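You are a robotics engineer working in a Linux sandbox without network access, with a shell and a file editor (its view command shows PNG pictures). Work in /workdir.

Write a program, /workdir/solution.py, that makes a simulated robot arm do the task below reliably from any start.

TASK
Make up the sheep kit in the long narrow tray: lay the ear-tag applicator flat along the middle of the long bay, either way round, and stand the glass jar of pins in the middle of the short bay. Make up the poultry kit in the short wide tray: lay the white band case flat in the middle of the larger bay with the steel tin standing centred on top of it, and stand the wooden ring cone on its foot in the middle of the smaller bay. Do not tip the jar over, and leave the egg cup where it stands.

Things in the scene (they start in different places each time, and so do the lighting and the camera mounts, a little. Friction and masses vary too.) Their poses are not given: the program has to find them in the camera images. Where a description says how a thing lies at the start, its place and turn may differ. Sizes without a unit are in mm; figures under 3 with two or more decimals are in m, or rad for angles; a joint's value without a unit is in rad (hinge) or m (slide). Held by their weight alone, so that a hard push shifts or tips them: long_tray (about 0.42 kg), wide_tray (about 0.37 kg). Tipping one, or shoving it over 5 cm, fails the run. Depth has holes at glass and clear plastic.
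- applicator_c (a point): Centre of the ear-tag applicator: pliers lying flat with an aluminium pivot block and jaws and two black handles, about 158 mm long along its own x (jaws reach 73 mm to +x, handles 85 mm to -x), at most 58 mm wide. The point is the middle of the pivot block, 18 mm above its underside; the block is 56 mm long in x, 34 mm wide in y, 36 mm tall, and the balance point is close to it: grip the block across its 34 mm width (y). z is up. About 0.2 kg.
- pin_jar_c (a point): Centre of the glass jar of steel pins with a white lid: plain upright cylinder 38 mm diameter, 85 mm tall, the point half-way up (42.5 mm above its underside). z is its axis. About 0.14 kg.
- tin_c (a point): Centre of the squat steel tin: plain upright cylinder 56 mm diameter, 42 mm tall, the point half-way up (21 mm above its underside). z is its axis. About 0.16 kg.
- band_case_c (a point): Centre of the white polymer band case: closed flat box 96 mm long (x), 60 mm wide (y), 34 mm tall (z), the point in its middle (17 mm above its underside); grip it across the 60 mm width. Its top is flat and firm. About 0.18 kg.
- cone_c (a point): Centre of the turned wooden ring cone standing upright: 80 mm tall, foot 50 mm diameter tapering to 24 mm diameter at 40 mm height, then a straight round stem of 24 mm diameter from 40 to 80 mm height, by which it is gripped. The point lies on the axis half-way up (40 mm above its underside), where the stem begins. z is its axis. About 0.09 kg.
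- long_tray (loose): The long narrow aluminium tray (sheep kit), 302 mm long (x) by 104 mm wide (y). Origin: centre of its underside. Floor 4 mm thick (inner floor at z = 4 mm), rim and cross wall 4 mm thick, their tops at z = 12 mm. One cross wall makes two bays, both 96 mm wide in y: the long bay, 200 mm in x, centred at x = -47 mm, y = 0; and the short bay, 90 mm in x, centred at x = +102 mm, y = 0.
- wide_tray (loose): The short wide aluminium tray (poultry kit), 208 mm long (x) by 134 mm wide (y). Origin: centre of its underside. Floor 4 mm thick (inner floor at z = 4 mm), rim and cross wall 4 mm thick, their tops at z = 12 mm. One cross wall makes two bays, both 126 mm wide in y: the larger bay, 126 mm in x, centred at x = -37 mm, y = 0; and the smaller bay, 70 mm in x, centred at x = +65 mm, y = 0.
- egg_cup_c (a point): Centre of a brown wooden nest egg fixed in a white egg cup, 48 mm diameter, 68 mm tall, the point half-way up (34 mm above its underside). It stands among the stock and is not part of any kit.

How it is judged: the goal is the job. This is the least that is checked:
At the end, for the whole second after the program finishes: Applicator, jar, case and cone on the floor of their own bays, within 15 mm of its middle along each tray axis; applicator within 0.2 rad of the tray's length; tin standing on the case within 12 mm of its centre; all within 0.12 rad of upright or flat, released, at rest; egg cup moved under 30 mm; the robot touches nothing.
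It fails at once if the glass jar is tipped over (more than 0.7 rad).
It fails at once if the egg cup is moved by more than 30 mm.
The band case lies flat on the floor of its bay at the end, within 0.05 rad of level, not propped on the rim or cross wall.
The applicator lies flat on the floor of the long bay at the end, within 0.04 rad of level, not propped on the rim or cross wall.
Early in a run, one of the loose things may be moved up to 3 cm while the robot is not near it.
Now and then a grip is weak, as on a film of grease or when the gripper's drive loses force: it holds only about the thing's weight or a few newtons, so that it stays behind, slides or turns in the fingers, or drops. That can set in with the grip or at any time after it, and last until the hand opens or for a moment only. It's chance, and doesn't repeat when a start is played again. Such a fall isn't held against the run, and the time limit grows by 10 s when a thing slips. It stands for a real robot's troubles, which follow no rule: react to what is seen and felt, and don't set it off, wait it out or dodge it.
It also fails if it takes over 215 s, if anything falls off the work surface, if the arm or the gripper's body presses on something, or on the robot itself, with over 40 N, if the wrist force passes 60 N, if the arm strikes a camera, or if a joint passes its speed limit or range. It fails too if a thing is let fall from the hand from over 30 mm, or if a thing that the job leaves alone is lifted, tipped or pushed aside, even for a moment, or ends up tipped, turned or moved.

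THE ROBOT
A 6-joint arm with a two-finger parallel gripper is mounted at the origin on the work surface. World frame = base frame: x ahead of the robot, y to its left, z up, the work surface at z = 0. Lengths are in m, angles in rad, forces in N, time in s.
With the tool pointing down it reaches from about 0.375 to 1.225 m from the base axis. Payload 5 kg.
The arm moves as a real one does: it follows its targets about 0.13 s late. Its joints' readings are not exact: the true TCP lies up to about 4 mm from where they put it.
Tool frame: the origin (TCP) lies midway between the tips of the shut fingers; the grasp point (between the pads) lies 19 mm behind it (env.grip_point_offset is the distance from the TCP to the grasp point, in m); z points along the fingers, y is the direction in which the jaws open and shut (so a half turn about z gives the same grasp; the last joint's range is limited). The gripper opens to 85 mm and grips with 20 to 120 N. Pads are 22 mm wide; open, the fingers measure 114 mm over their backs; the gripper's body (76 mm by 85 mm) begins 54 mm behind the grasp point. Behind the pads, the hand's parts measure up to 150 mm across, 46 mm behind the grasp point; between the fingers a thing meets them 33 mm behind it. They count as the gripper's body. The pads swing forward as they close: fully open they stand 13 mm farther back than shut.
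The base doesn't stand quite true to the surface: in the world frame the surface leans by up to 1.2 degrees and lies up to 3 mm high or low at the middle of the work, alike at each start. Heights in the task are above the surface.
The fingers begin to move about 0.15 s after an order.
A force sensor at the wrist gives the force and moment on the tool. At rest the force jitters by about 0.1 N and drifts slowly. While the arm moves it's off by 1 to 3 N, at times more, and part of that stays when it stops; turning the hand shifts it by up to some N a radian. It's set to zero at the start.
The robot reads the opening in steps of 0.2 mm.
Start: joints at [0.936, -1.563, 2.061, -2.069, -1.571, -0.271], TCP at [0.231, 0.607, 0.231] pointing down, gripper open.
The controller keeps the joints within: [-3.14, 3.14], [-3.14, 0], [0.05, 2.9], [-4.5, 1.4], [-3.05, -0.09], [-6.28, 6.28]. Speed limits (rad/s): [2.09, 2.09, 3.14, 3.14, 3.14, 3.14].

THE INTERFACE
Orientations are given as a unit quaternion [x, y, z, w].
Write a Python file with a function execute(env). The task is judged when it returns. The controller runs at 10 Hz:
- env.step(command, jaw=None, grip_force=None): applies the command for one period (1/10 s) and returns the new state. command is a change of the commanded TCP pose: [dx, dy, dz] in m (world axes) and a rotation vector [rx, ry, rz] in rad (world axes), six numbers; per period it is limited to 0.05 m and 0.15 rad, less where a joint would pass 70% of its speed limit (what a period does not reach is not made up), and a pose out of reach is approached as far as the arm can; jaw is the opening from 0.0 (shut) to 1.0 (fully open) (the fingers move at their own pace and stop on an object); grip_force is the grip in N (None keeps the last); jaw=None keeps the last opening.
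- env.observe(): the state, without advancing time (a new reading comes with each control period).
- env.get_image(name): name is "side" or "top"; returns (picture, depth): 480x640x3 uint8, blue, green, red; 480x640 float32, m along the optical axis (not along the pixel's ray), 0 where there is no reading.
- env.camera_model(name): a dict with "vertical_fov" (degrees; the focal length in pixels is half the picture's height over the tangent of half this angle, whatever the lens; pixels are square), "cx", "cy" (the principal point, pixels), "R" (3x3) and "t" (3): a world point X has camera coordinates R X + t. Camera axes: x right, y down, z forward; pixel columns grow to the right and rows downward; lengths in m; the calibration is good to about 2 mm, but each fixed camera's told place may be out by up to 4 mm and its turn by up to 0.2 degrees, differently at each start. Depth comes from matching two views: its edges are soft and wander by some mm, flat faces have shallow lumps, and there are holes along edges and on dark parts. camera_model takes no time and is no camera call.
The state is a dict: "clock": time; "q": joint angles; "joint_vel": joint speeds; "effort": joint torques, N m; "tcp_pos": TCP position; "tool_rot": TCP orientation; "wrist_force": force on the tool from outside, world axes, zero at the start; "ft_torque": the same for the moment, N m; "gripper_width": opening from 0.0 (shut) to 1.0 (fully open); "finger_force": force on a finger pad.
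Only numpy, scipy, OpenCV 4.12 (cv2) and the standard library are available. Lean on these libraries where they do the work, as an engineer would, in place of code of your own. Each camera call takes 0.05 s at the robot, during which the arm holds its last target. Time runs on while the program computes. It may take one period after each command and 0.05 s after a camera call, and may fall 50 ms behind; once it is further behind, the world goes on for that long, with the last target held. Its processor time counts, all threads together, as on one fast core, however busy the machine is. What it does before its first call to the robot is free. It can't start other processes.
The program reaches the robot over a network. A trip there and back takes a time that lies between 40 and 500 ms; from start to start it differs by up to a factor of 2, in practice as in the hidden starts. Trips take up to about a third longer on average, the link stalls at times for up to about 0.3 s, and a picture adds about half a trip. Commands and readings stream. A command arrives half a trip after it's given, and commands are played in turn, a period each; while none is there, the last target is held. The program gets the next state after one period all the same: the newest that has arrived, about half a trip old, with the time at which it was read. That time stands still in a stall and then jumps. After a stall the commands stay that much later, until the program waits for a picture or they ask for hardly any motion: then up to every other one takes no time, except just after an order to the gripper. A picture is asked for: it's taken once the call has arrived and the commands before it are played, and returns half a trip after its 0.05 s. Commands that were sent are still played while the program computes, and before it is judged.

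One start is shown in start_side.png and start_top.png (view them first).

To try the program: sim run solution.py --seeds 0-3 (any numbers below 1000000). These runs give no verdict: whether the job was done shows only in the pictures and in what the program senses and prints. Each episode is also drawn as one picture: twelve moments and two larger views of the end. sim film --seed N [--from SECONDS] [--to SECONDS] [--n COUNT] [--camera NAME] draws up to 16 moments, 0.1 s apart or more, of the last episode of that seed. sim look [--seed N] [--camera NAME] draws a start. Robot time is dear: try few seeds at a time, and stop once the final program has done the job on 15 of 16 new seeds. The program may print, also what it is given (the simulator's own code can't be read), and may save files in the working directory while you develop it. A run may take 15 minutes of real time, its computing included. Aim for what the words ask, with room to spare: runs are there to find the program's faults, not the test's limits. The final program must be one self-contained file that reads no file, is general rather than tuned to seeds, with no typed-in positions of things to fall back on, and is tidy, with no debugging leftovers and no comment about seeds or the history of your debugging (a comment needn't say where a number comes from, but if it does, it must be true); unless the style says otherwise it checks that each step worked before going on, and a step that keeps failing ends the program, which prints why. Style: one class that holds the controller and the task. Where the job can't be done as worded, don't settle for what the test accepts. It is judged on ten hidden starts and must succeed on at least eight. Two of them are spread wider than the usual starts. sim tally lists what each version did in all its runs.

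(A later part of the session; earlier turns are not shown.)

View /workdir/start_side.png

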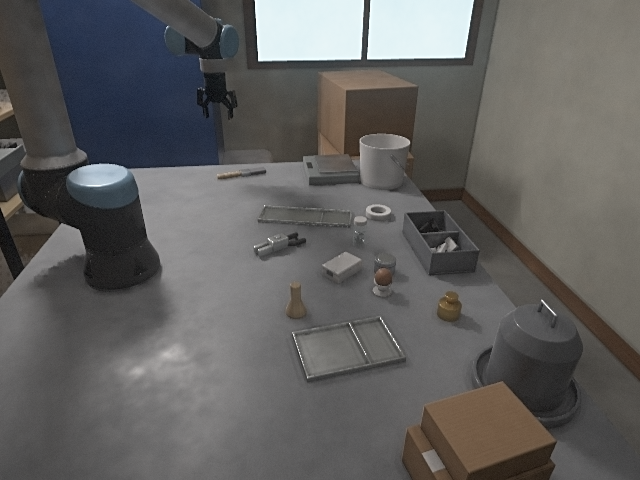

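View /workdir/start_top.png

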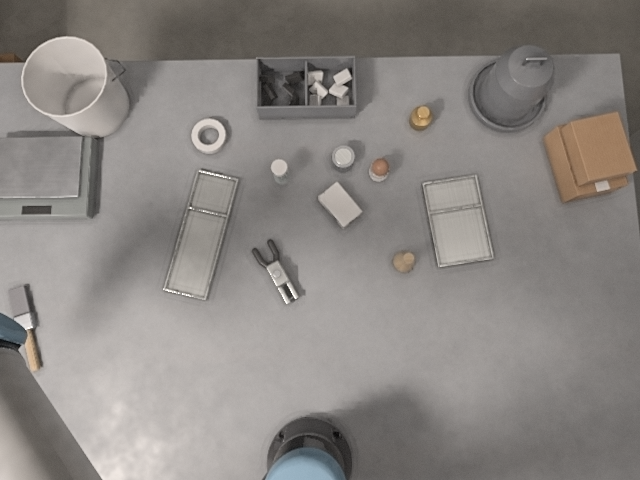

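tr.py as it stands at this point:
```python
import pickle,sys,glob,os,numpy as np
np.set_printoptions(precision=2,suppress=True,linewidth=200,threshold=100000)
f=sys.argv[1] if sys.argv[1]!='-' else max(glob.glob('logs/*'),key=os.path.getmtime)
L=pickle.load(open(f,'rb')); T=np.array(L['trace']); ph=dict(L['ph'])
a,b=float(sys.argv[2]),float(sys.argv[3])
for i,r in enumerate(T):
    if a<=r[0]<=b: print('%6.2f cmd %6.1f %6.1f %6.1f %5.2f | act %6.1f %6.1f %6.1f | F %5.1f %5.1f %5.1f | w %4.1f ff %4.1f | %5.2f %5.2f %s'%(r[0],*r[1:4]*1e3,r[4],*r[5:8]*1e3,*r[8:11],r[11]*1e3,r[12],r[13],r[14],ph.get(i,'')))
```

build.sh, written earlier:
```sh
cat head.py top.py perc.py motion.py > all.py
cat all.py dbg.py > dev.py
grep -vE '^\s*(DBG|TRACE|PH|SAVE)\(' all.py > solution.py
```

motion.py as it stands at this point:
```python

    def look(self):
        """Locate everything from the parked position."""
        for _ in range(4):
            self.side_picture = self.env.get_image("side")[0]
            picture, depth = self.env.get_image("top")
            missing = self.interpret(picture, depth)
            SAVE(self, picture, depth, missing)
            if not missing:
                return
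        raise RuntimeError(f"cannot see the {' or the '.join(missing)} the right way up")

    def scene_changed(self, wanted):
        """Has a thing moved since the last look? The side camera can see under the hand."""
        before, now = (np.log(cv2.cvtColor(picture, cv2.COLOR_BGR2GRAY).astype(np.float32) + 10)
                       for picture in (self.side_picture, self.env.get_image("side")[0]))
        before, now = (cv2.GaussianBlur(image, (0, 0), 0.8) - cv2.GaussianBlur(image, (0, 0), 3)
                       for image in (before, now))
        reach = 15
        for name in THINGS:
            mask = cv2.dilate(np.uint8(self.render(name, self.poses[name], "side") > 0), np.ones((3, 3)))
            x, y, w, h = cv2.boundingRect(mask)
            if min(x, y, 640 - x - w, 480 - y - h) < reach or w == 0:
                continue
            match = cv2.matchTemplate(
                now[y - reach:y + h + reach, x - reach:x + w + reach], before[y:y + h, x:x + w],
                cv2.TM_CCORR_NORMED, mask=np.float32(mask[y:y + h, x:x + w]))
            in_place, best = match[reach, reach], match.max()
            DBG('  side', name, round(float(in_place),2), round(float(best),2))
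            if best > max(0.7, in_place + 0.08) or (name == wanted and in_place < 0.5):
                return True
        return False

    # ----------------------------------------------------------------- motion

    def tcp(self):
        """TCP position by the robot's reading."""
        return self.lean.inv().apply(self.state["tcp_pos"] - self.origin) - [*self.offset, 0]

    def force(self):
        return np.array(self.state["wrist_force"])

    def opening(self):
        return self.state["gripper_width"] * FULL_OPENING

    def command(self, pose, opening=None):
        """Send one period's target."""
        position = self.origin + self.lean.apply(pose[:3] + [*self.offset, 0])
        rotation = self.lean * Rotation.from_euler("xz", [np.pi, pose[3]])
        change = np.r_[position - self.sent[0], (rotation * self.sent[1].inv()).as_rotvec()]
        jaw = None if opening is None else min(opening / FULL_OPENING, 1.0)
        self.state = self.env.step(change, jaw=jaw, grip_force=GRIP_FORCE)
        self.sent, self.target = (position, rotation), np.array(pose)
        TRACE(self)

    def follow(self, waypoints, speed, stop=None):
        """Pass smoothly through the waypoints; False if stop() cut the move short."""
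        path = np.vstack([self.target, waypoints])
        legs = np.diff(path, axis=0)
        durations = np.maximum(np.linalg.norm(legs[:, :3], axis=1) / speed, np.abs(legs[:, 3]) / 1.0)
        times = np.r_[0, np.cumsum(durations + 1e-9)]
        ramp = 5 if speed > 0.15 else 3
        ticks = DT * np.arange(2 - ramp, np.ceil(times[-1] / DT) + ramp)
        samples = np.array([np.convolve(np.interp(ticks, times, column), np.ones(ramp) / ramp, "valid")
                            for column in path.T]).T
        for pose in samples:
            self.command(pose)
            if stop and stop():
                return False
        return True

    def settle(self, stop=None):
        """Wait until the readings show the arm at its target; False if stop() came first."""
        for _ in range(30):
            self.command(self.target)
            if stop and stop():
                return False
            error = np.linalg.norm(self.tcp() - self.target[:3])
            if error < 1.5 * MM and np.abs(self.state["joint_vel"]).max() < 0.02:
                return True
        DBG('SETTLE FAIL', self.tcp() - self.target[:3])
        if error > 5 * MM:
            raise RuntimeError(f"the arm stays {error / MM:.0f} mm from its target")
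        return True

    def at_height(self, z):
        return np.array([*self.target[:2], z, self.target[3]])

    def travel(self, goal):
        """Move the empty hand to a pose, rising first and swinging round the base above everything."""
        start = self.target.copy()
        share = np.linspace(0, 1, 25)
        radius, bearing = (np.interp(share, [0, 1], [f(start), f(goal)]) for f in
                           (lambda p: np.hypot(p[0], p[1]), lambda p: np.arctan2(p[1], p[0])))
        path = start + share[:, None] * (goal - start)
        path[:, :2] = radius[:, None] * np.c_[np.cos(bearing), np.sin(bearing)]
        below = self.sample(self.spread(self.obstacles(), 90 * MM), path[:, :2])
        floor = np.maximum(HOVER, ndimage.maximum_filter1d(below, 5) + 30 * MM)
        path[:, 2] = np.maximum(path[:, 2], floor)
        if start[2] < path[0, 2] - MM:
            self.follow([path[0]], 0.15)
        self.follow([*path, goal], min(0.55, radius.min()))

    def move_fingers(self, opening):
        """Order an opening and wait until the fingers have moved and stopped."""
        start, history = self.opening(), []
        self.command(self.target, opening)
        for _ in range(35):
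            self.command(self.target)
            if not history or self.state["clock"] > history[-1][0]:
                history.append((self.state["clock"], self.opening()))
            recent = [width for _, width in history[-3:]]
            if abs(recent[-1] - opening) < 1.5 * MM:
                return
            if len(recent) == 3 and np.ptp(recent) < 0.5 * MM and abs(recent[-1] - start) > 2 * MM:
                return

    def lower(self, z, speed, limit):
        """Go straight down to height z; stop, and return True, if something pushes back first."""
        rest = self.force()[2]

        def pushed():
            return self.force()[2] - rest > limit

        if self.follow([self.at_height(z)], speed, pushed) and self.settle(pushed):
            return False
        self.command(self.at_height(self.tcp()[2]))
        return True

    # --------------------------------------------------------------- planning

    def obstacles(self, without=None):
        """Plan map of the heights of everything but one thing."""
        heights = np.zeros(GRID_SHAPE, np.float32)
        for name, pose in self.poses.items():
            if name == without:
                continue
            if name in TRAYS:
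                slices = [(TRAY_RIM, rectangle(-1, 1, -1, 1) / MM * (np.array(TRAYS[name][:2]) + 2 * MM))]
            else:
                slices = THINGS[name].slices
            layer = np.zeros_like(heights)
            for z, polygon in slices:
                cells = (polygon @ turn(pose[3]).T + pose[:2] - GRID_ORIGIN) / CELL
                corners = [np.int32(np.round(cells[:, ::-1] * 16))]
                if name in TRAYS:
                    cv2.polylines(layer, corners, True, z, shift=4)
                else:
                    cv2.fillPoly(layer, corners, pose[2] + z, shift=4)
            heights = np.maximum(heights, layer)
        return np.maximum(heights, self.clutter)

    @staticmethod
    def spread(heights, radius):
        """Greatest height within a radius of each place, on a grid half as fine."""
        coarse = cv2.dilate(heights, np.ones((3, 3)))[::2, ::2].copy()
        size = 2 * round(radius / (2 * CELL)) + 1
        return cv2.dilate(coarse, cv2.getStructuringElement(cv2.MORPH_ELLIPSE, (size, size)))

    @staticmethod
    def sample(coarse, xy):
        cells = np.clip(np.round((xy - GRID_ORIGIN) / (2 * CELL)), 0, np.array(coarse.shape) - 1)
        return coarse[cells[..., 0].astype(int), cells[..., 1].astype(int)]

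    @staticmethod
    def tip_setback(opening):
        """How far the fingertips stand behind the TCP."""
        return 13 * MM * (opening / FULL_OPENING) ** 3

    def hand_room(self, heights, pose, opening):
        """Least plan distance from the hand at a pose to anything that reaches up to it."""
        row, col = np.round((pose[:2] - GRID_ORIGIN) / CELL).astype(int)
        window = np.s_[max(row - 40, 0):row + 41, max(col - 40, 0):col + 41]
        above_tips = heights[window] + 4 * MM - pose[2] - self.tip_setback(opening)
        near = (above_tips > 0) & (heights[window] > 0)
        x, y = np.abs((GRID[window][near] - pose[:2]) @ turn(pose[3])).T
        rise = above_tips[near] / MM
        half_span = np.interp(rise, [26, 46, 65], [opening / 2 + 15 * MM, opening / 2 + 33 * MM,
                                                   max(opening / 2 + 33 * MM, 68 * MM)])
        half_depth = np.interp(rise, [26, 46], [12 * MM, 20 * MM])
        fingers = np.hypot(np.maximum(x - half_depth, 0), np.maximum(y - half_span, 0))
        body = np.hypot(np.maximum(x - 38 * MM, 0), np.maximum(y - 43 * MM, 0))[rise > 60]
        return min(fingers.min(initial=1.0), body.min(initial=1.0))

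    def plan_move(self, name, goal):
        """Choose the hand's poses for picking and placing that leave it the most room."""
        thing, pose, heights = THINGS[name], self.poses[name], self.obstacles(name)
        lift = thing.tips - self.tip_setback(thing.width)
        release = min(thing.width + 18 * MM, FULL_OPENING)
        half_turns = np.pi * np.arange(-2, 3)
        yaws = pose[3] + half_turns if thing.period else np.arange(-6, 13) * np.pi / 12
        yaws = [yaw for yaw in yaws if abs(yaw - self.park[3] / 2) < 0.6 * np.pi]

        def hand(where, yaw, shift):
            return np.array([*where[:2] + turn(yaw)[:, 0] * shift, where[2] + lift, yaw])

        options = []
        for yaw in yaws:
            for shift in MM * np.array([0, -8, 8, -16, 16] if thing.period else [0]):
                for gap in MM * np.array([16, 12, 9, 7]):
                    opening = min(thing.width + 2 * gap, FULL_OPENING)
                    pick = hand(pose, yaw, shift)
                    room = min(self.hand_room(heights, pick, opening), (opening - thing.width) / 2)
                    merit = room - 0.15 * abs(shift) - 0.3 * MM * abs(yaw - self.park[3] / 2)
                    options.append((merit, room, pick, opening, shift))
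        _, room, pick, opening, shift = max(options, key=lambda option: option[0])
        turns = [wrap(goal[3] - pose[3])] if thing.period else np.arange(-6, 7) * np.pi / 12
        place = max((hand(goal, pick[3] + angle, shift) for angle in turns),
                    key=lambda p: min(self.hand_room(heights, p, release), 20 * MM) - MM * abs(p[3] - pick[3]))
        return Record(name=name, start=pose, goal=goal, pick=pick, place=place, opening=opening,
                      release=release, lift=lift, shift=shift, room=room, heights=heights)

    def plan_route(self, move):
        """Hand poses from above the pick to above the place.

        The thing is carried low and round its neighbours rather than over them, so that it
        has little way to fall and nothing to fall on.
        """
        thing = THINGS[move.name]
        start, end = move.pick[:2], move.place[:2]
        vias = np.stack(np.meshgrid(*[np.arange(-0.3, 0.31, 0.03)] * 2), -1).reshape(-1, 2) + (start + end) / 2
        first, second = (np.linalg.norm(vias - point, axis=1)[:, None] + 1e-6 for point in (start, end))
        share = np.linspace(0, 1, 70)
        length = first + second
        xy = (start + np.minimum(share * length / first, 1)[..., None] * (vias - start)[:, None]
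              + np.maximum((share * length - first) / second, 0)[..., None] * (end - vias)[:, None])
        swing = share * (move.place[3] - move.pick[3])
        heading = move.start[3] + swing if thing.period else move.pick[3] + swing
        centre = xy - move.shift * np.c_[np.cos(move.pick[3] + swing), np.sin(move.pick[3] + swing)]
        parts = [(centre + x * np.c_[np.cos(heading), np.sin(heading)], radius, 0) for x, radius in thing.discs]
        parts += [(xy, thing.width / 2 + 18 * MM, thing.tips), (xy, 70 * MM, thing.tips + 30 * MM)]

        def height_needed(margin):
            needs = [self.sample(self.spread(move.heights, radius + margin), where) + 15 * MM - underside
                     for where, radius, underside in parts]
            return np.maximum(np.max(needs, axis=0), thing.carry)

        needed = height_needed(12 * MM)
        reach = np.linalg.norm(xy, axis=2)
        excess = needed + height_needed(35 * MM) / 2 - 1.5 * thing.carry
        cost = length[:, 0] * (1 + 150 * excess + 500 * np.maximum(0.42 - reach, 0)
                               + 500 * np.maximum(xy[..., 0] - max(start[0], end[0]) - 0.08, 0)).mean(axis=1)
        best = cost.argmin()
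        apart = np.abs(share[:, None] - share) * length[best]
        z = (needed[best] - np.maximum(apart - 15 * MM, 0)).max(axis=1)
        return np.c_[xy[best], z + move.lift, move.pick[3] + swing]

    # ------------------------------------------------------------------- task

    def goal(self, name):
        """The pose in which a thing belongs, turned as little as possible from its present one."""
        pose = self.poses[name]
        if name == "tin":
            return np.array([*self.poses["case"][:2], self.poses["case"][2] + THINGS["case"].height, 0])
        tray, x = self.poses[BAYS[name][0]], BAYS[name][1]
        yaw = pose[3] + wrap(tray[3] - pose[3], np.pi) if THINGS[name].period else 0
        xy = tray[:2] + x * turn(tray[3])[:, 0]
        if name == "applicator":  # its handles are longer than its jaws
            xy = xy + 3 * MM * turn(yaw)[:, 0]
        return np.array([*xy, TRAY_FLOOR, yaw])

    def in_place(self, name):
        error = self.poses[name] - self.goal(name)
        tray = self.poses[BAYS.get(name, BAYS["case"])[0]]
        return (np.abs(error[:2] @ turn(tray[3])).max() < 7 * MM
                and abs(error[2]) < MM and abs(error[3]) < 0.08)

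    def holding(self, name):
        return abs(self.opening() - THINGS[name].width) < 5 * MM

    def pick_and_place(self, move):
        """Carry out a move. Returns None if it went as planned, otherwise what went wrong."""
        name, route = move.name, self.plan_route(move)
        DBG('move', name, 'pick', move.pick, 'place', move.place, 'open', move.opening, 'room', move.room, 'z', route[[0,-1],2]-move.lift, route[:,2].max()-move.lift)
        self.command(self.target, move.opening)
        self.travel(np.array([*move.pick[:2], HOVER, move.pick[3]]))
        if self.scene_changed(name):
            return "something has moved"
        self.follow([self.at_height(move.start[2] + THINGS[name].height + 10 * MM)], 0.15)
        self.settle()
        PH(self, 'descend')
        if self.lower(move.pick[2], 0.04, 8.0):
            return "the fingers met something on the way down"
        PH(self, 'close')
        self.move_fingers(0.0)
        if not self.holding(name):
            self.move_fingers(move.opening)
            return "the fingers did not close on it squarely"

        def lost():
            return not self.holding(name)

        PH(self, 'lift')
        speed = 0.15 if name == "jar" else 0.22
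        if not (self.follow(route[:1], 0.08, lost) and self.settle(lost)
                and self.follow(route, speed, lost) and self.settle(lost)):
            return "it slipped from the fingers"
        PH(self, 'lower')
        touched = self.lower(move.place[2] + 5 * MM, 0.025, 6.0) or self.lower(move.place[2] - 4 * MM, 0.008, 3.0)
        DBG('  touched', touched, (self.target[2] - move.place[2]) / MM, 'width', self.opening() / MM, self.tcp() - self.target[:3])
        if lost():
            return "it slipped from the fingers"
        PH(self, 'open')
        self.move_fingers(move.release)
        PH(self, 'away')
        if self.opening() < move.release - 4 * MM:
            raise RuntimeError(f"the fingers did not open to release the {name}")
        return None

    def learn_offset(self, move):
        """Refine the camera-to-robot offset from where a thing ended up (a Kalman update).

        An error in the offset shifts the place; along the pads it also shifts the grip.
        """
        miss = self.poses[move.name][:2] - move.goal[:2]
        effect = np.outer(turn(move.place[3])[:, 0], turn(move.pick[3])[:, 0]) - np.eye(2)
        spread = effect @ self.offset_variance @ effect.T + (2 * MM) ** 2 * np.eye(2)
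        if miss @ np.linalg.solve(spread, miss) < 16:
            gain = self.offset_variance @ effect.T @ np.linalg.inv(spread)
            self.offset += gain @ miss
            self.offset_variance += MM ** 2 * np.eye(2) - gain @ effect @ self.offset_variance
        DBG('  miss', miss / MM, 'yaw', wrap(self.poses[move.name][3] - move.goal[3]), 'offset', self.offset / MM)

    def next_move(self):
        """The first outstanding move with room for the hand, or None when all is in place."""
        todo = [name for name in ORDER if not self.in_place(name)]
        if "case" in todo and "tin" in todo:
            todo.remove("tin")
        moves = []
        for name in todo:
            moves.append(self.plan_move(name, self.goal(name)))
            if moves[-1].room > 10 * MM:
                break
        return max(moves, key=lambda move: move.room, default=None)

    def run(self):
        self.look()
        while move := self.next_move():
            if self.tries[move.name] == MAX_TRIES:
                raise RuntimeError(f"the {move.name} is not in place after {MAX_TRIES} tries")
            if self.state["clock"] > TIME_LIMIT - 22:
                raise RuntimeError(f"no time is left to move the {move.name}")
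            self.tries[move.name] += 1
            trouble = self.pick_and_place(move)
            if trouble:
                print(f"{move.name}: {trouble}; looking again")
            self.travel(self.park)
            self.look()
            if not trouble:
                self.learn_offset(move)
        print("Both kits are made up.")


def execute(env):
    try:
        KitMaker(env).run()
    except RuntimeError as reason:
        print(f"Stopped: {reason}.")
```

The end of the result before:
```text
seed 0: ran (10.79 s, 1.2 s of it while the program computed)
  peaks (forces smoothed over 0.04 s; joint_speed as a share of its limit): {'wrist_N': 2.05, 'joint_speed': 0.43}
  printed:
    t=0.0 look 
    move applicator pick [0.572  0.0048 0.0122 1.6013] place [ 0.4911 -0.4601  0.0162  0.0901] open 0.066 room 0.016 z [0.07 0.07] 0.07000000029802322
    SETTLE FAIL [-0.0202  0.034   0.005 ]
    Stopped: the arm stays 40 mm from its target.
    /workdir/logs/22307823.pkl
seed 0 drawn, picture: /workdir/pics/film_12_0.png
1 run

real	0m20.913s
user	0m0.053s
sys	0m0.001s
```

```bash
cd /workdir; python3 tr.py - 0 7
```

```text
  2.98 cmd  234.0  608.7  230.1  1.21 | act  234.0  608.7  230.1 | F   0.1   0.1  -0.0 | w 85.0 ff  0.0 |  0.02  0.00 
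  3.05 cmd  243.5  603.3  228.8  1.21 | act  234.0  608.7  230.1 | F   0.1   0.1  -0.1 | w 85.0 ff  0.0 | -0.00 -0.00 
  3.20 cmd  262.0  591.8  226.3  1.22 | act  233.9  608.7  230.1 | F   0.1   0.0  -0.1 | w 85.0 ff  0.0 |  0.01 -0.01 
  3.27 cmd  289.0  573.4  222.5  1.24 | act  234.0  608.8  230.1 | F   0.4   0.2   0.2 | w 85.0 ff  0.0 |  0.01 -0.02 
  3.39 cmd  323.9  547.5  217.3  1.26 | act  237.1  606.9  229.7 | F  -1.9   0.3   0.4 | w 76.2 ff  0.0 |  0.06  0.19 
  3.48 cmd  365.9  513.2  210.9  1.29 | act  245.4  602.1  228.6 | F  -1.3   1.2  -0.7 | w 66.3 ff  0.0 |  0.10  0.18 
  3.59 cmd  404.8  475.5  204.5  1.32 | act  265.7  589.4  225.8 | F  -1.8   1.5   0.2 | w 66.0 ff  0.0 |  0.12  0.17 
  3.70 cmd  440.3  434.6  197.9  1.35 | act  288.5  574.0  222.6 | F  -2.0   0.5   1.0 | w 66.0 ff  0.0 |  0.18  0.27 
  3.78 cmd  472.1  390.7  191.3  1.38 | act  312.6  556.5  219.1 | F  -1.1   0.6   2.1 | w 66.0 ff  0.0 |  0.17  0.21 
  3.88 cmd  499.8  344.2  184.7  1.41 | act  347.9  528.8  213.8 | F   1.4   0.7  -0.4 | w 66.0 ff  0.0 |  0.08  0.02 
  3.99 cmd  523.2  295.4  178.0  1.44 | act  386.8  493.2  207.5 | F  -0.4   2.7   1.3 | w 66.0 ff  0.0 |  0.08 -0.01 
  4.06 cmd  542.0  244.7  171.2  1.46 | act  409.4  469.2  203.6 | F   0.6  -0.7   2.6 | w 66.0 ff  0.0 |  0.08 -0.03 
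  4.20 cmd  556.2  192.5  164.3  1.49 | act  452.9  414.0  195.0 | F   2.1  -1.7   1.8 | w 66.0 ff  0.0 |  0.05 -0.03 
  4.28 cmd  565.5  139.2  157.4  1.53 | act  475.1  379.1  190.0 | F   0.2   0.4   0.7 | w 66.0 ff  0.0 |  0.03 -0.04 
  4.40 cmd  570.5   91.0  151.2  1.55 | act  501.6  327.6  182.8 | F  -1.9   1.5   0.1 | w 66.0 ff  0.0 |  0.04 -0.05 
  4.49 cmd  572.7   53.2  146.3  1.57 | act  518.6  285.4  177.1 | F   0.5   2.2  -1.1 | w 66.0 ff  0.0 |  0.01 -0.08 
  4.59 cmd  573.0   26.2  142.8  1.59 | act  533.1  238.0  170.9 | F   1.3   0.1  -2.1 | w 66.0 ff  0.0 |  0.02 -0.03 
  4.67 cmd  572.4   10.0  140.7  1.60 | act  541.0  201.6  166.1 | F   0.3  -2.6  -1.1 | w 66.0 ff  0.0 |  0.00 -0.02 
  4.79 cmd  572.0    4.8  140.0  1.60 | act  549.4  142.3  158.4 | F  -0.7  -1.7  -1.1 | w 66.0 ff  0.0 | -0.16 -0.00 
  5.38 cmd  572.0    4.8  135.0  1.60 | act  551.9   39.0  145.0 | F  -0.9   0.3  -0.1 | w 66.0 ff  0.0 | -0.01  0.07 
  5.47 cmd  572.0    4.8  125.0  1.60 | act  551.8   38.8  145.0 | F  -0.9   0.2  -0.1 | w 66.0 ff  0.0 | -0.01  0.07 
  5.56 cmd  572.0    4.8  110.0  1.60 | act  551.8   38.8  145.0 | F  -0.8   0.2  -0.1 | w 66.0 ff  0.0 | -0.01  0.09 
  5.67 cmd  572.0    4.8   95.0  1.60 | act  552.0   38.8  143.9 | F  -0.3   0.2   0.9 | w 66.0 ff  0.0 | -0.00  0.07 
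  5.74 cmd  572.0    4.8   80.0  1.60 | act  552.0   38.8  141.2 | F  -0.5  -0.4   1.6 | w 66.0 ff  0.0 |  0.01  0.06 
  5.88 cmd  572.0    4.8   65.0  1.60 | act  552.2   38.7  129.3 | F  -0.7  -1.1   2.0 | w 66.0 ff  0.0 | -0.02  0.05 
  5.98 cmd  572.0    4.8   53.7  1.60 | act  552.1   38.7  115.8 | F   0.2   0.6   1.2 | w 66.0 ff  0.0 | -0.01  0.06 
  6.08 cmd  572.0    4.8   47.3  1.60 | act  552.1   38.7  101.1 | F  -0.8   1.2  -0.3 | w 66.0 ff  0.0 |  0.00  0.08 
  6.17 cmd  572.0    4.8   46.0  1.60 | act  552.1   38.7   87.5 | F  -1.8  -0.4   1.8 | w 66.0 ff  0.0 | -0.00  0.07 
  6.28 cmd  572.0    4.8   46.0  1.60 | act  551.9   38.8   72.0 | F  -2.4  -0.2   0.1 | w 66.0 ff  0.0 |  0.00  0.06 
  6.38 cmd  572.0    4.8   46.0  1.60 | act  551.8   38.8   60.9 | F  -1.0  -0.3  -0.5 | w 66.0 ff  0.0 | -0.01  0.07 
  6.47 cmd  572.0    4.8   46.0  1.60 | act  551.7   38.8   55.1 | F  -1.6  -0.3  -0.6 | w 66.0 ff  0.0 | -0.02  0.08 
  6.58 cmd  572.0    4.8   46.0  1.60 | act  551.7   38.8   51.9 | F  -1.3  -0.1  -0.4 | w 66.0 ff  0.0 | -0.02  0.07 
  6.68 cmd  572.0    4.8   46.0  1.60 | act  551.8   38.8   51.1 | F  -0.6   0.2   0.1 | w 66.0 ff  0.0 |  0.01  0.07 
  6.77 cmd  572.0    4.8   46.0  1.60 | act  551.8   38.8   51.0 | F  -0.9   0.2  -0.1 | w 66.0 ff  0.0 |  0.00  0.08 
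  6.88 cmd  572.0    4.8   46.0  1.60 | act  551.8   38.8   51.0 | F  -1.0   0.3  -0.0 | w 66.0 ff  0.0 | -0.00  0.07 
  6.97 cmd  572.0    4.8   46.0  1.60 | act  551.8   38.8   51.0 | F  -1.1   0.3  -0.0 | w 66.0 ff  0.0 | -0.01  0.05
```

```bash
cd /workdir; python3 - <<'E'
s=open('motion.py').read()
s=s.replace("min(0.55, radius.min())","min(0.46, radius.min())")
s=s.replace('''            return "something has moved"
''','''            return "something has moved"
        self.settle()
''')
open('motion.py','w').write(s)
E
sh build.sh; time sim run dev.py --seeds 0
```

```text
seed 0: stopped at 39.46 s: the force at the wrist passed 60 N (39.46 s, 1.8 s of it while the program computed)
  peaks (forces smoothed over 0.04 s; joint_speed as a share of its limit): {'wrist_N': 60.1, 'joint_speed': 0.38}
  printed:
    t=0.0 look 
    move applicator pick [0.572  0.0048 0.0122 1.6013] place [ 0.4911 -0.4601  0.0162  0.0901] open 0.066 room 0.016 z [0.07 0.07] 0.07000000029802322
      touched True 0.3923580253587626 width 33.45854800936768 [ 0.0002 -0.0004 -0.0001]
    t=23.4 look  MOVED jar [ 9.2 13.   0.   0. ]
      miss [5.2626 1.8504] yaw 0.007458897343637805 offset [-4.5547 -0.5343]
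    move case pick [ 0.6544  0.2308  0.0094 -0.4052] place [0.4112 0.2326 0.0134 0.009 ] open 0.085 room 0.012500000000000004 z [0.045 0.045] 0.04500000178813934
    /workdir/logs/22315292.pkl
seed 0 drawn, picture: /workdir/pics/film_13_0.png
1 run

real	1m4.807s
user	0m0.045s
sys	0m0.016s
```

```bash
cd /workdir; python3 tr.py - 6.5 11.5;echo; python3 tr.py - 15 21; echo;python3 tr.py - 37 40
```

View /workdir/pics/film_13_0.png

```text
  6.60 cmd  572.0    4.8   46.0  1.60 | act  571.9    4.8   56.7 | F  -1.5  -0.5  -1.0 | w 66.0 ff  0.0 | -0.01  0.07 
  6.69 cmd  572.0    4.8   46.0  1.60 | act  571.8    4.8   50.1 | F   0.5   0.3  -0.3 | w 66.0 ff  0.0 |  0.00  0.07 
  6.78 cmd  572.0    4.8   46.0  1.60 | act  571.8    4.8   47.3 | F  -1.2  -0.0  -0.6 | w 66.0 ff  0.0 |  0.01  0.08 
  6.91 cmd  572.0    4.8   46.0  1.60 | act  571.9    4.8   46.1 | F  -1.2   0.4   0.0 | w 66.0 ff  0.0 | -0.00  0.08 
  6.99 cmd  572.0    4.8   44.7  1.60 | act  572.0    4.8   46.0 | F  -1.0   0.3   0.1 | w 66.0 ff  0.0 |  0.01  0.06 descend
  7.10 cmd  572.0    4.8   42.0  1.60 | act  572.0    4.8   46.0 | F  -1.1   0.4  -0.0 | w 66.0 ff  0.0 |  0.00  0.08 
  7.20 cmd  572.0    4.8   38.0  1.60 | act  572.0    4.8   46.0 | F  -1.1   0.3  -0.1 | w 66.0 ff  0.0 |  0.01  0.08 
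  7.31 cmd  572.0    4.8   34.0  1.60 | act  572.0    4.8   45.8 | F  -0.9   0.3   0.1 | w 66.0 ff  0.0 | -0.02  0.07 
  7.39 cmd  572.0    4.8   30.0  1.60 | act  572.1    4.8   45.0 | F  -1.2   0.3   0.9 | w 66.0 ff  0.0 | -0.03  0.06 
  7.50 cmd  572.0    4.8   26.0  1.60 | act  572.1    4.8   42.6 | F  -0.9   0.3   0.4 | w 66.0 ff  0.0 |  0.01  0.04 
  7.61 cmd  572.0    4.8   22.0  1.60 | act  572.1    4.8   38.9 | F  -0.9   0.2  -0.5 | w 66.0 ff  0.0 | -0.01  0.07 
  7.71 cmd  572.0    4.8   18.0  1.60 | act  572.0    4.8   35.0 | F  -1.0   0.8  -0.1 | w 66.0 ff  0.0 | -0.02  0.06 
  7.80 cmd  572.0    4.8   14.7  1.60 | act  572.0    4.8   31.3 | F  -0.6   0.7   0.1 | w 66.0 ff  0.0 |  0.01  0.05 
  7.90 cmd  572.0    4.8   12.8  1.60 | act  572.0    4.8   27.3 | F  -0.8   0.8   0.6 | w 66.0 ff  0.0 | -0.00  0.07 
  8.01 cmd  572.0    4.8   12.2  1.60 | act  572.0    4.8   23.0 | F  -1.2  -0.3  -0.2 | w 66.0 ff  0.0 | -0.02  0.08 
  8.10 cmd  572.0    4.8   12.2  1.60 | act  572.0    4.8   19.4 | F  -0.8   0.3   0.3 | w 66.0 ff  0.0 | -0.00  0.07 
  8.15 cmd  572.0    4.8   12.2  1.60 | act  572.0    4.8   17.6 | F  -1.6  -0.3  -0.2 | w 66.0 ff  0.0 | -0.01  0.06 
  8.27 cmd  572.0    4.8   12.2  1.60 | act  572.0    4.8   14.3 | F  -0.8   0.0  -0.3 | w 66.0 ff  0.0 | -0.00  0.05 
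  8.39 cmd  572.0    4.8   12.2  1.60 | act  571.9    4.8   12.6 | F  -1.0  -0.1   0.3 | w 66.0 ff  0.0 |  0.01  0.11 
  8.49 cmd  572.0    4.8   12.2  1.60 | act  572.0    4.8   12.3 | F  -1.0   0.1   0.2 | w 66.0 ff  0.0 | -0.01  0.07 close
  8.59 cmd  572.0    4.8   12.2  1.60 | act  572.0    4.8   12.2 | F  -0.9   0.1   0.1 | w 66.0 ff  0.0 |  0.00  0.06 
  8.71 cmd  572.0    4.8   12.2  1.60 | act  572.0    4.8   12.2 | F  -1.0  -0.0   0.2 | w 66.0 ff  0.0 |  0.00  0.08 
  8.81 cmd  572.0    4.8   12.2  1.60 | act  572.0    4.8   12.2 | F  -0.9   0.0   0.2 | w 66.0 ff  0.0 |  0.00  0.06 
  8.89 cmd  572.0    4.8   12.2  1.60 | act  572.0    4.8   12.2 | F  -1.0   0.0   0.0 | w 63.7 ff  0.0 | -0.02  0.08 
  9.01 cmd  572.0    4.8   12.2  1.60 | act  572.0    4.8   12.2 | F  -0.9   0.1   0.1 | w 46.8 ff  0.0 | -0.02  0.08 
  9.11 cmd  572.0    4.8   12.2  1.60 | act  572.1    4.8   12.2 | F   0.5  -1.0   0.3 | w 33.5 ff 21.1 | -0.18 -0.30 
  9.18 cmd  572.0    4.8   12.2  1.60 | act  572.1    4.8   12.3 | F  -0.6  -0.1   1.7 | w 33.5 ff 21.5 | -0.02 -0.01 
  9.31 cmd  572.0    4.8   12.2  1.60 | act  572.1    4.8   12.3 | F  -0.7  -0.0   1.6 | w 33.5 ff 21.5 |  0.01  0.03 
  9.39 cmd  572.0    4.8   14.8  1.60 | act  572.1    4.8   12.3 | F  -0.7   0.1   1.6 | w 33.5 ff 21.5 | -0.00  0.02 lift
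  9.45 cmd  572.0    4.8   20.2  1.60 | act  572.1    4.8   12.3 | F  -0.7   0.1   1.5 | w 33.5 ff 21.5 |  0.01  0.03 
  9.60 cmd  572.0    4.8   28.2  1.60 | act  572.1    4.8   12.3 | F  -0.7   0.0   1.6 | w 33.5 ff 21.5 |  0.00  0.03 
  9.68 cmd  572.0    4.8   36.2  1.60 | act  572.1    4.8   12.3 | F  -0.6  -0.3  -2.1 | w 33.5 ff 21.1 | -0.03  0.05 
  9.79 cmd  572.0    4.8   44.2  1.60 | act  571.8    4.9   14.1 | F  -1.2   0.2  -2.5 | w 33.5 ff 21.1 | -0.02  0.08 
  9.90 cmd  572.0    4.8   52.2  1.60 | act  571.7    4.8   18.8 | F  -1.7   0.5  -3.0 | w 33.5 ff 21.1 | -0.01  0.07 
  9.97 cmd  572.0    4.8   60.2  1.60 | act  571.8    4.8   23.8 | F  -2.3   0.6  -2.7 | w 33.5 ff 21.1 | -0.02  0.06 
 10.11 cmd  572.0    4.8   68.2  1.60 | act  571.9    4.8   34.1 | F  -0.3  -0.3  -2.5 | w 33.5 ff 21.1 | -0.01  0.08 
 10.21 cmd  572.0    4.8   75.5  1.60 | act  571.9    4.8   42.0 | F  -2.0   0.7  -2.5 | w 33.5 ff 21.1 | -0.01  0.06 
 10.28 cmd  572.0    4.8   80.2  1.60 | act  571.9    4.8   47.3 | F  -1.9  -0.6  -2.2 | w 33.5 ff 21.1 | -0.03  0.07 
 10.40 cmd  572.0    4.8   82.2  1.60 | act  571.9    4.8   57.3 | F  -1.5   0.7  -1.9 | w 33.5 ff 21.1 |  0.01  0.07 
 10.50 cmd  572.0    4.8   82.2  1.60 | act  571.9    4.8   65.3 | F  -0.6  -0.3  -1.2 | w 33.5 ff 21.1 |  0.01  0.06 
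 10.59 cmd  572.0    4.8   82.2  1.60 | act  571.9    4.8   72.0 | F  -0.8   0.2  -1.4 | w 33.5 ff 21.1 | -0.01  0.05 
 10.70 cmd  572.0    4.8   82.2  1.60 | act  572.0    4.8   77.9 | F   0.0  -0.4  -0.8 | w 33.5 ff 21.1 |  0.00  0.05 
 10.81 cmd  572.0    4.8   82.2  1.60 | act  572.0    4.8   81.0 | F  -1.2  -0.4  -1.7 | w 33.5 ff 21.1 | -0.00  0.06 
 10.90 cmd  572.0    4.8   82.2  1.60 | act  571.9    4.8   81.8 | F  -0.8   0.1  -1.9 | w 33.5 ff 21.1 |  0.01  0.07 
 10.99 cmd  569.8    1.0   82.2  1.59 | act  571.9    4.9   82.0 | F  -1.0   0.3  -2.3 | w 33.5 ff 21.1 |  0.01  0.06 
 11.10 cmd  565.5   -6.7   82.2  1.56 | act  571.8    4.8   82.0 | F  -0.9   0.1  -2.2 | w 33.5 ff 21.1 | -0.02  0.06 
 11.21 cmd  559.1  -18.2   82.2  1.52 | act  571.8    4.9   82.0 | F  -0.9   0.2  -2.3 | w 33.5 ff 21.1 | -0.00  0.06 
 11.31 cmd  550.5  -33.6   82.2  1.47 | act  571.5    4.3   82.0 | F  -0.8   0.1  -2.0 | w 33.5 ff 21.1 |  0.06  0.02 
 11.41 cmd  539.7  -52.8   82.2  1.40 | act  569.7    1.0   82.0 | F   0.0  -0.4  -3.4 | w 33.5 ff 21.1 |  0.08  0.00 
 11.46 cmd  528.9  -71.9   82.2  1.34 | act  568.1   -1.9   82.0 | F   0.1   0.3  -3.2 | w 33.5 ff 21.1 |  0.13 -0.01 

 15.11 cmd  491.1 -460.1   59.7  0.09 | act  491.1 -459.9   70.1 | F   1.3  -0.9  -1.5 | w 33.5 ff 21.1 | -0.06 -0.03 
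 15.20 cmd  491.1 -460.1   57.2  0.09 | act  491.1 -459.9   67.8 | F   1.7  -1.6  -2.0 | w 33.5 ff 21.1 | -0.05 -0.03 
 15.28 cmd  491.1 -460.1   54.7  0.09 | act  491.1 -459.9   65.8 | F   1.7  -1.2  -2.1 | w 33.5 ff 21.1 | -0.05 -0.03 
 15.41 cmd  491.1 -460.1   52.2  0.09 | act  491.0 -459.9   62.6 | F   1.6  -1.8  -1.5 | w 33.5 ff 21.1 | -0.04 -0.01 
 15.50 cmd  491.1 -460.1   49.7  0.09 | act  491.1 -459.9   60.3 | F   1.6  -1.7  -1.6 | w 33.5 ff 21.1 | -0.05 -0.02 
 15.61 cmd  491.1 -460.1   47.2  0.09 | act  491.1 -459.9   57.6 | F   2.3  -1.6  -2.0 | w 33.5 ff 21.1 | -0.06 -0.02 
 15.70 cmd  491.1 -460.1   44.7  0.09 | act  491.0 -459.9   55.3 | F   1.9  -1.3  -2.0 | w 33.5 ff 21.1 | -0.04 -0.03 
 15.78 cmd  491.1 -460.1   42.2  0.09 | act  491.0 -459.9   53.3 | F   2.1  -0.9  -2.2 | w 33.5 ff 21.1 | -0.04 -0.02 
 15.89 cmd  491.1 -460.1   39.7  0.09 | act  491.1 -459.9   50.6 | F   1.9  -1.2  -2.3 | w 33.5 ff 21.1 | -0.04 -0.01 
 16.00 cmd  491.1 -460.1   37.2  0.09 | act  491.0 -459.9   47.8 | F   1.5  -1.2  -1.6 | w 33.5 ff 21.1 | -0.04 -0.02 
 16.11 cmd  491.1 -460.1   34.7  0.09 | act  491.1 -459.9   45.1 | F   1.7  -1.3  -1.7 | w 33.5 ff 21.1 | -0.04 -0.01 
 16.20 cmd  491.1 -460.1   32.2  0.09 | act  491.0 -459.9   42.8 | F   1.7  -1.8  -2.6 | w 33.5 ff 21.1 | -0.06 -0.02 
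 16.30 cmd  491.1 -460.1   29.7  0.09 | act  491.1 -459.9   40.3 | F   1.7  -1.9  -2.2 | w 33.5 ff 21.1 | -0.05 -0.01 
 16.40 cmd  491.1 -460.1   27.2  0.09 | act  491.0 -459.9   37.8 | F   0.8  -1.9  -1.8 | w 33.5 ff 21.1 | -0.04  0.00 
 16.49 cmd  491.1 -460.1   24.7  0.09 | act  491.0 -459.9   35.6 | F   1.8  -1.2  -2.1 | w 33.5 ff 21.1 | -0.05 -0.03 
 16.57 cmd  491.1 -460.1   22.7  0.09 | act  491.0 -459.9   33.5 | F   1.4  -1.4  -2.2 | w 33.5 ff 21.1 | -0.05 -0.04 
 16.68 cmd  491.1 -460.1   21.5  0.09 | act  491.1 -459.9   31.0 | F   1.3  -0.8  -1.7 | w 33.5 ff 21.1 | -0.06 -0.01 
 16.81 cmd  491.1 -460.1   21.2  0.09 | act  491.0 -459.9   27.6 | F   1.8  -1.2  -1.8 | w 33.5 ff 21.1 | -0.05 -0.01 
 16.88 cmd  491.1 -460.1   21.2  0.09 | act  491.0 -459.9   25.8 | F   2.3  -1.7  -1.9 | w 33.5 ff 21.1 | -0.06 -0.05 
 17.00 cmd  491.1 -460.1   21.2  0.09 | act  491.0 -459.9   23.3 | F   1.6  -1.7  -2.2 | w 33.5 ff 21.1 | -0.05 -0.01 
 17.09 cmd  491.1 -460.1   21.2  0.09 | act  491.0 -459.9   22.0 | F   1.8  -1.5  -1.6 | w 33.5 ff 21.1 | -0.05 -0.02 
 17.20 cmd  491.1 -460.1   21.2  0.09 | act  491.0 -459.9   21.2 | F   1.7  -1.6  -2.2 | w 33.5 ff 21.1 | -0.06 -0.02 
 17.30 cmd  491.1 -460.1   20.9  0.09 | act  491.0 -459.9   21.1 | F   1.5  -1.5  -2.1 | w 33.5 ff 21.1 | -0.04 -0.02 
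 17.41 cmd  491.1 -460.1   20.4  0.09 | act  491.0 -459.9   21.0 | F   1.7  -1.4  -2.1 | w 33.5 ff 21.1 | -0.05 -0.04 
 17.51 cmd  491.1 -460.1   19.6  0.09 | act  491.0 -459.9   21.0 | F   1.6  -1.6  -2.1 | w 33.5 ff 21.1 | -0.04 -0.02 
 17.61 cmd  491.1 -460.1   18.8  0.09 | act  491.1 -459.9   21.0 | F   1.6  -1.3  -2.1 | w 33.5 ff 21.1 | -0.06 -0.02 
 17.68 cmd  491.1 -460.1   18.0  0.09 | act  491.1 -459.9   20.8 | F   1.3  -1.3  -2.0 | w 33.5 ff 21.1 | -0.06 -0.02 
 17.81 cmd  491.1 -460.1   17.2  0.09 | act  491.1 -459.9   20.3 | F   1.5  -1.4  -1.9 | w 33.5 ff 21.1 | -0.05 -0.01 
 17.91 cmd  491.1 -460.1   16.4  0.09 | act  491.1 -459.9   19.6 | F   1.6  -1.0  -2.3 | w 33.5 ff 21.1 | -0.03  0.00 
 17.97 cmd  491.1 -460.1   15.6  0.09 | act  491.0 -459.9   19.1 | F   1.6  -1.0  -1.7 | w 33.5 ff 21.1 | -0.05 -0.03 
 18.08 cmd  491.1 -460.1   14.8  0.09 | act  491.1 -459.9   18.2 | F   1.9  -1.1  -2.0 | w 33.5 ff 21.1 | -0.06 -0.02 
 18.20 cmd  491.1 -460.1   14.0  0.09 | act  491.0 -459.9   17.3 | F   1.5  -1.7  -2.4 | w 33.5 ff 21.1 | -0.05 -0.02 
 18.30 cmd  491.1 -460.1   13.2  0.09 | act  491.1 -460.0   16.6 | F   1.0  -0.2   6.4 | w 33.5 ff 22.0 |  0.23  0.25 
 18.38 cmd  491.1 -460.1   16.6  0.09 | act  491.4 -460.4   16.5 | F  -0.7   1.7  16.5 | w 33.5 ff 23.1 |  0.78  0.61 
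 18.49 cmd  491.1 -460.1   16.6  0.09 | act  491.8 -461.0   16.3 | F  -3.1   4.0  31.1 | w 33.5 ff 24.9 |  1.66  1.19 open
 18.61 cmd  491.1 -460.1   16.6  0.09 | act  492.2 -461.7   16.2 | F  -5.5   6.7  45.8 | w 33.5 ff 26.7 |  2.50  1.76 
 18.68 cmd  491.1 -460.1   16.6  0.09 | act  492.3 -462.0   16.2 | F  -4.3   5.2  41.3 | w 33.5 ff 26.3 |  2.04  1.47 
 18.78 cmd  491.1 -460.1   16.6  0.09 | act  491.8 -461.2   16.5 | F   2.2  -2.2   5.3 | w 33.5 ff 21.9 | -0.40 -0.18 
 18.91 cmd  491.1 -460.1   16.6  0.09 | act  491.2 -460.2   16.6 | F   1.9  -1.4   0.1 | w 38.2 ff  0.0 | -0.05 -0.02 
 19.01 cmd  491.1 -460.1   16.6  0.09 | act  491.1 -460.1   16.5 | F   1.8  -1.6  -0.0 | w 51.5 ff  0.0 | -0.05 -0.02 
 19.10 cmd  491.1 -460.1   21.6  0.09 | act  491.1 -460.0   16.6 | F   1.9  -1.6  -0.0 | w 52.1 ff  0.0 | -0.07 -0.03 away
 19.18 cmd  491.1 -460.1   31.6  0.09 | act  491.1 -460.0   16.6 | F   1.8  -1.6   0.1 | w 52.1 ff  0.0 | -0.08 -0.05 
 19.25 cmd  491.1 -460.1   46.6  0.09 | act  491.1 -460.1   16.6 | F   1.8  -1.5   0.1 | w 52.1 ff  0.0 | -0.04 -0.04 
 19.41 cmd  491.1 -460.1   61.6  0.09 | act  491.1 -460.0   17.2 | F   1.6  -1.6  -1.0 | w 52.1 ff  0.0 | -0.06 -0.01 
 19.50 cmd  491.1 -460.1   76.6  0.09 | act  491.0 -459.9   20.8 | F   1.8  -1.2  -0.7 | w 52.1 ff  0.0 | -0.03 -0.04 
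 19.60 cmd  491.1 -460.1   91.6  0.09 | act  491.0 -459.9   29.2 | F   2.3  -0.8  -1.8 | w 52.1 ff  0.0 | -0.04 -0.02 
 19.71 cmd  491.1 -460.1  106.6  0.09 | act  491.1 -460.0   43.2 | F   1.3  -2.0  -0.4 | w 52.1 ff  0.0 | -0.05 -0.04 
 19.75 cmd  491.1 -460.1  121.6  0.09 | act  491.1 -460.1   49.2 | F   0.5  -1.9   0.3 | w 52.1 ff  0.0 | -0.04 -0.02 
 19.91 cmd  491.1 -460.1  132.7  0.09 | act  491.2 -460.2   72.8 | F   1.0  -2.2   0.1 | w 52.1 ff  0.0 | -0.05 -0.03 
 19.99 cmd  491.1 -460.1  138.9  0.09 | act  491.2 -460.2   85.3 | F   2.2  -1.7   0.2 | w 52.1 ff  0.0 | -0.04 -0.02 
 20.08 cmd  491.1 -460.1  140.0  0.09 | act  491.2 -460.2   99.0 | F   1.8  -1.6  -1.7 | w 52.1 ff  0.0 | -0.04 -0.03 
 20.19 cmd  497.0 -453.0  140.0  0.10 | act  491.3 -460.2  115.0 | F   1.5  -1.5   1.4 | w 52.1 ff  0.0 | -0.05 -0.01 
 20.29 cmd  508.4 -438.5  140.0  0.11 | act  491.3 -460.3  127.3 | F   1.6  -1.1   1.3 | w 52.1 ff  0.0 | -0.05 -0.01 
 20.41 cmd  524.6 -416.2  140.0  0.14 | act  491.3 -460.3  136.3 | F   1.7  -1.0   0.8 | w 52.1 ff  0.0 | -0.06 -0.03 
 20.51 cmd  545.2 -385.9  140.0  0.17 | act  492.2 -459.2  139.1 | F   0.5  -2.4   0.1 | w 52.1 ff  0.0 | -0.16  0.06 
 20.61 cmd  569.7 -347.2  140.0  0.21 | act  497.0 -453.2  139.9 | F   2.0  -2.2  -0.7 | w 52.1 ff  0.0 | -0.17  0.10 
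 20.70 cmd  591.5 -307.0  140.0  0.25 | act  506.0 -441.8  140.0 | F   2.0  -2.7  -1.6 | w 52.1 ff  0.0 | -0.20  0.08 
 20.78 cmd  610.6 -265.4  140.0  0.29 | act  517.8 -425.9  140.0 | F  -1.6  -4.4   0.8 | w 52.1 ff  0.0 | -0.23  0.13 
 20.89 cmd  626.7 -222.6  140.0  0.33 | act  538.1 -397.1  140.0 | F   2.1  -4.5  -0.6 | w 52.1 ff  0.0 | -0.25  0.08 
 21.00 cmd  639.8 -178.8  140.0  0.36 | act  562.6 -359.5  140.0 | F  -0.3  -3.0  -0.2 | w 52.1 ff  0.0 | -0.12 -0.02 

 37.03 cmd  411.2  232.6   26.9  0.01 | act  411.1  232.6   37.5 | F   2.1  -2.1  -2.1 | w 59.3 ff 22.6 | -0.06 -0.01 
 37.11 cmd  411.2  232.6   24.4  0.01 | act  411.1  232.6   35.6 | F   1.6  -2.1  -1.6 | w 59.3 ff 22.6 | -0.06 -0.04 
 37.23 cmd  411.2  232.6   21.9  0.01 | act  411.1  232.6   32.5 | F   1.7  -1.8  -1.6 | w 59.3 ff 22.6 | -0.06 -0.04 
 37.33 cmd  411.2  232.6   19.9  0.01 | act  411.1  232.6   30.2 | F   2.0  -1.6  -1.5 | w 59.3 ff 22.6 | -0.07 -0.03 
 37.44 cmd  411.2  232.6   18.8  0.01 | act  411.1  232.6   27.3 | F   1.8  -1.9  -2.2 | w 59.3 ff 22.6 | -0.06 -0.05 
 37.52 cmd  411.2  232.6   18.4  0.01 | act  411.1  232.6   25.4 | F   1.8  -2.2  -2.2 | w 59.3 ff 22.6 | -0.06 -0.04 
 37.60 cmd  411.2  232.6   18.4  0.01 | act  411.1  232.6   23.3 | F   1.5  -1.5  -2.5 | w 59.3 ff 22.6 | -0.06 -0.02 
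 37.72 cmd  411.2  232.6   18.4  0.01 | act  411.0  232.6   20.8 | F   1.6  -1.8  -1.7 | w 59.3 ff 22.6 | -0.07 -0.01 
 37.83 cmd  411.2  232.6   18.4  0.01 | act  411.0  232.6   19.2 | F   1.5  -1.4  -1.7 | w 59.3 ff 22.6 | -0.06 -0.03 
 37.93 cmd  411.2  232.6   18.4  0.01 | act  411.0  232.6   18.5 | F   1.5  -1.6  -1.6 | w 59.3 ff 22.6 | -0.05 -0.02 
 38.03 cmd  411.2  232.6   18.2  0.01 | act  411.1  232.6   18.4 | F   1.6  -1.3  -1.9 | w 59.3 ff 22.6 | -0.06 -0.02 
 38.08 cmd  411.2  232.6   17.6  0.01 | act  411.1  232.6   18.4 | F   1.6  -1.4  -1.7 | w 59.3 ff 22.6 | -0.07 -0.03 
 38.21 cmd  411.2  232.6   16.8  0.01 | act  411.1  232.6   18.3 | F   1.7  -1.4  -1.8 | w 59.3 ff 22.6 | -0.08 -0.04 
 38.34 cmd  411.2  232.6   16.0  0.01 | act  411.1  232.6   18.3 | F   1.7  -1.6  -1.6 | w 59.3 ff 22.6 | -0.06 -0.02 
 38.42 cmd  411.2  232.6   15.2  0.01 | act  411.1  232.6   18.1 | F   1.6  -1.6  -1.6 | w 59.3 ff 22.6 | -0.07 -0.04 
 38.51 cmd  411.2  232.6   14.4  0.01 | act  411.1  232.6   17.8 | F   1.6  -1.7  -1.6 | w 59.3 ff 22.6 | -0.06 -0.01 
 38.63 cmd  411.2  232.6   13.6  0.01 | act  411.1  232.6   16.9 | F   1.4  -1.3  -2.1 | w 59.3 ff 22.6 | -0.06 -0.03 
 38.72 cmd  411.2  232.6   12.8  0.01 | act  411.1  232.6   16.3 | F   1.8  -1.4  -2.0 | w 59.3 ff 22.6 | -0.05 -0.03 
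 38.84 cmd  411.2  232.6   12.0  0.01 | act  411.1  232.6   15.3 | F   1.6  -1.5  -1.7 | w 59.3 ff 22.6 | -0.08 -0.01 
 38.92 cmd  411.2  232.6   11.2  0.01 | act  411.1  232.6   14.7 | F   1.8  -1.5  -1.7 | w 59.3 ff 22.6 | -0.05 -0.02 
 39.04 cmd  411.2  232.6   10.4  0.01 | act  411.1  232.6   13.7 | F   1.8  -1.2  -1.9 | w 59.3 ff 22.6 | -0.07 -0.01 
 39.12 cmd  411.2  232.6    9.8  0.01 | act  411.1  232.6   13.0 | F   1.5  -1.0  -1.4 | w 59.3 ff 22.7 | -0.07 -0.03 
 39.24 cmd  411.2  232.6    9.5  0.01 | act  411.9  232.7   12.7 | F  -9.0  -2.7  34.9 | w 59.3 ff 26.9 | -0.64  2.73
```

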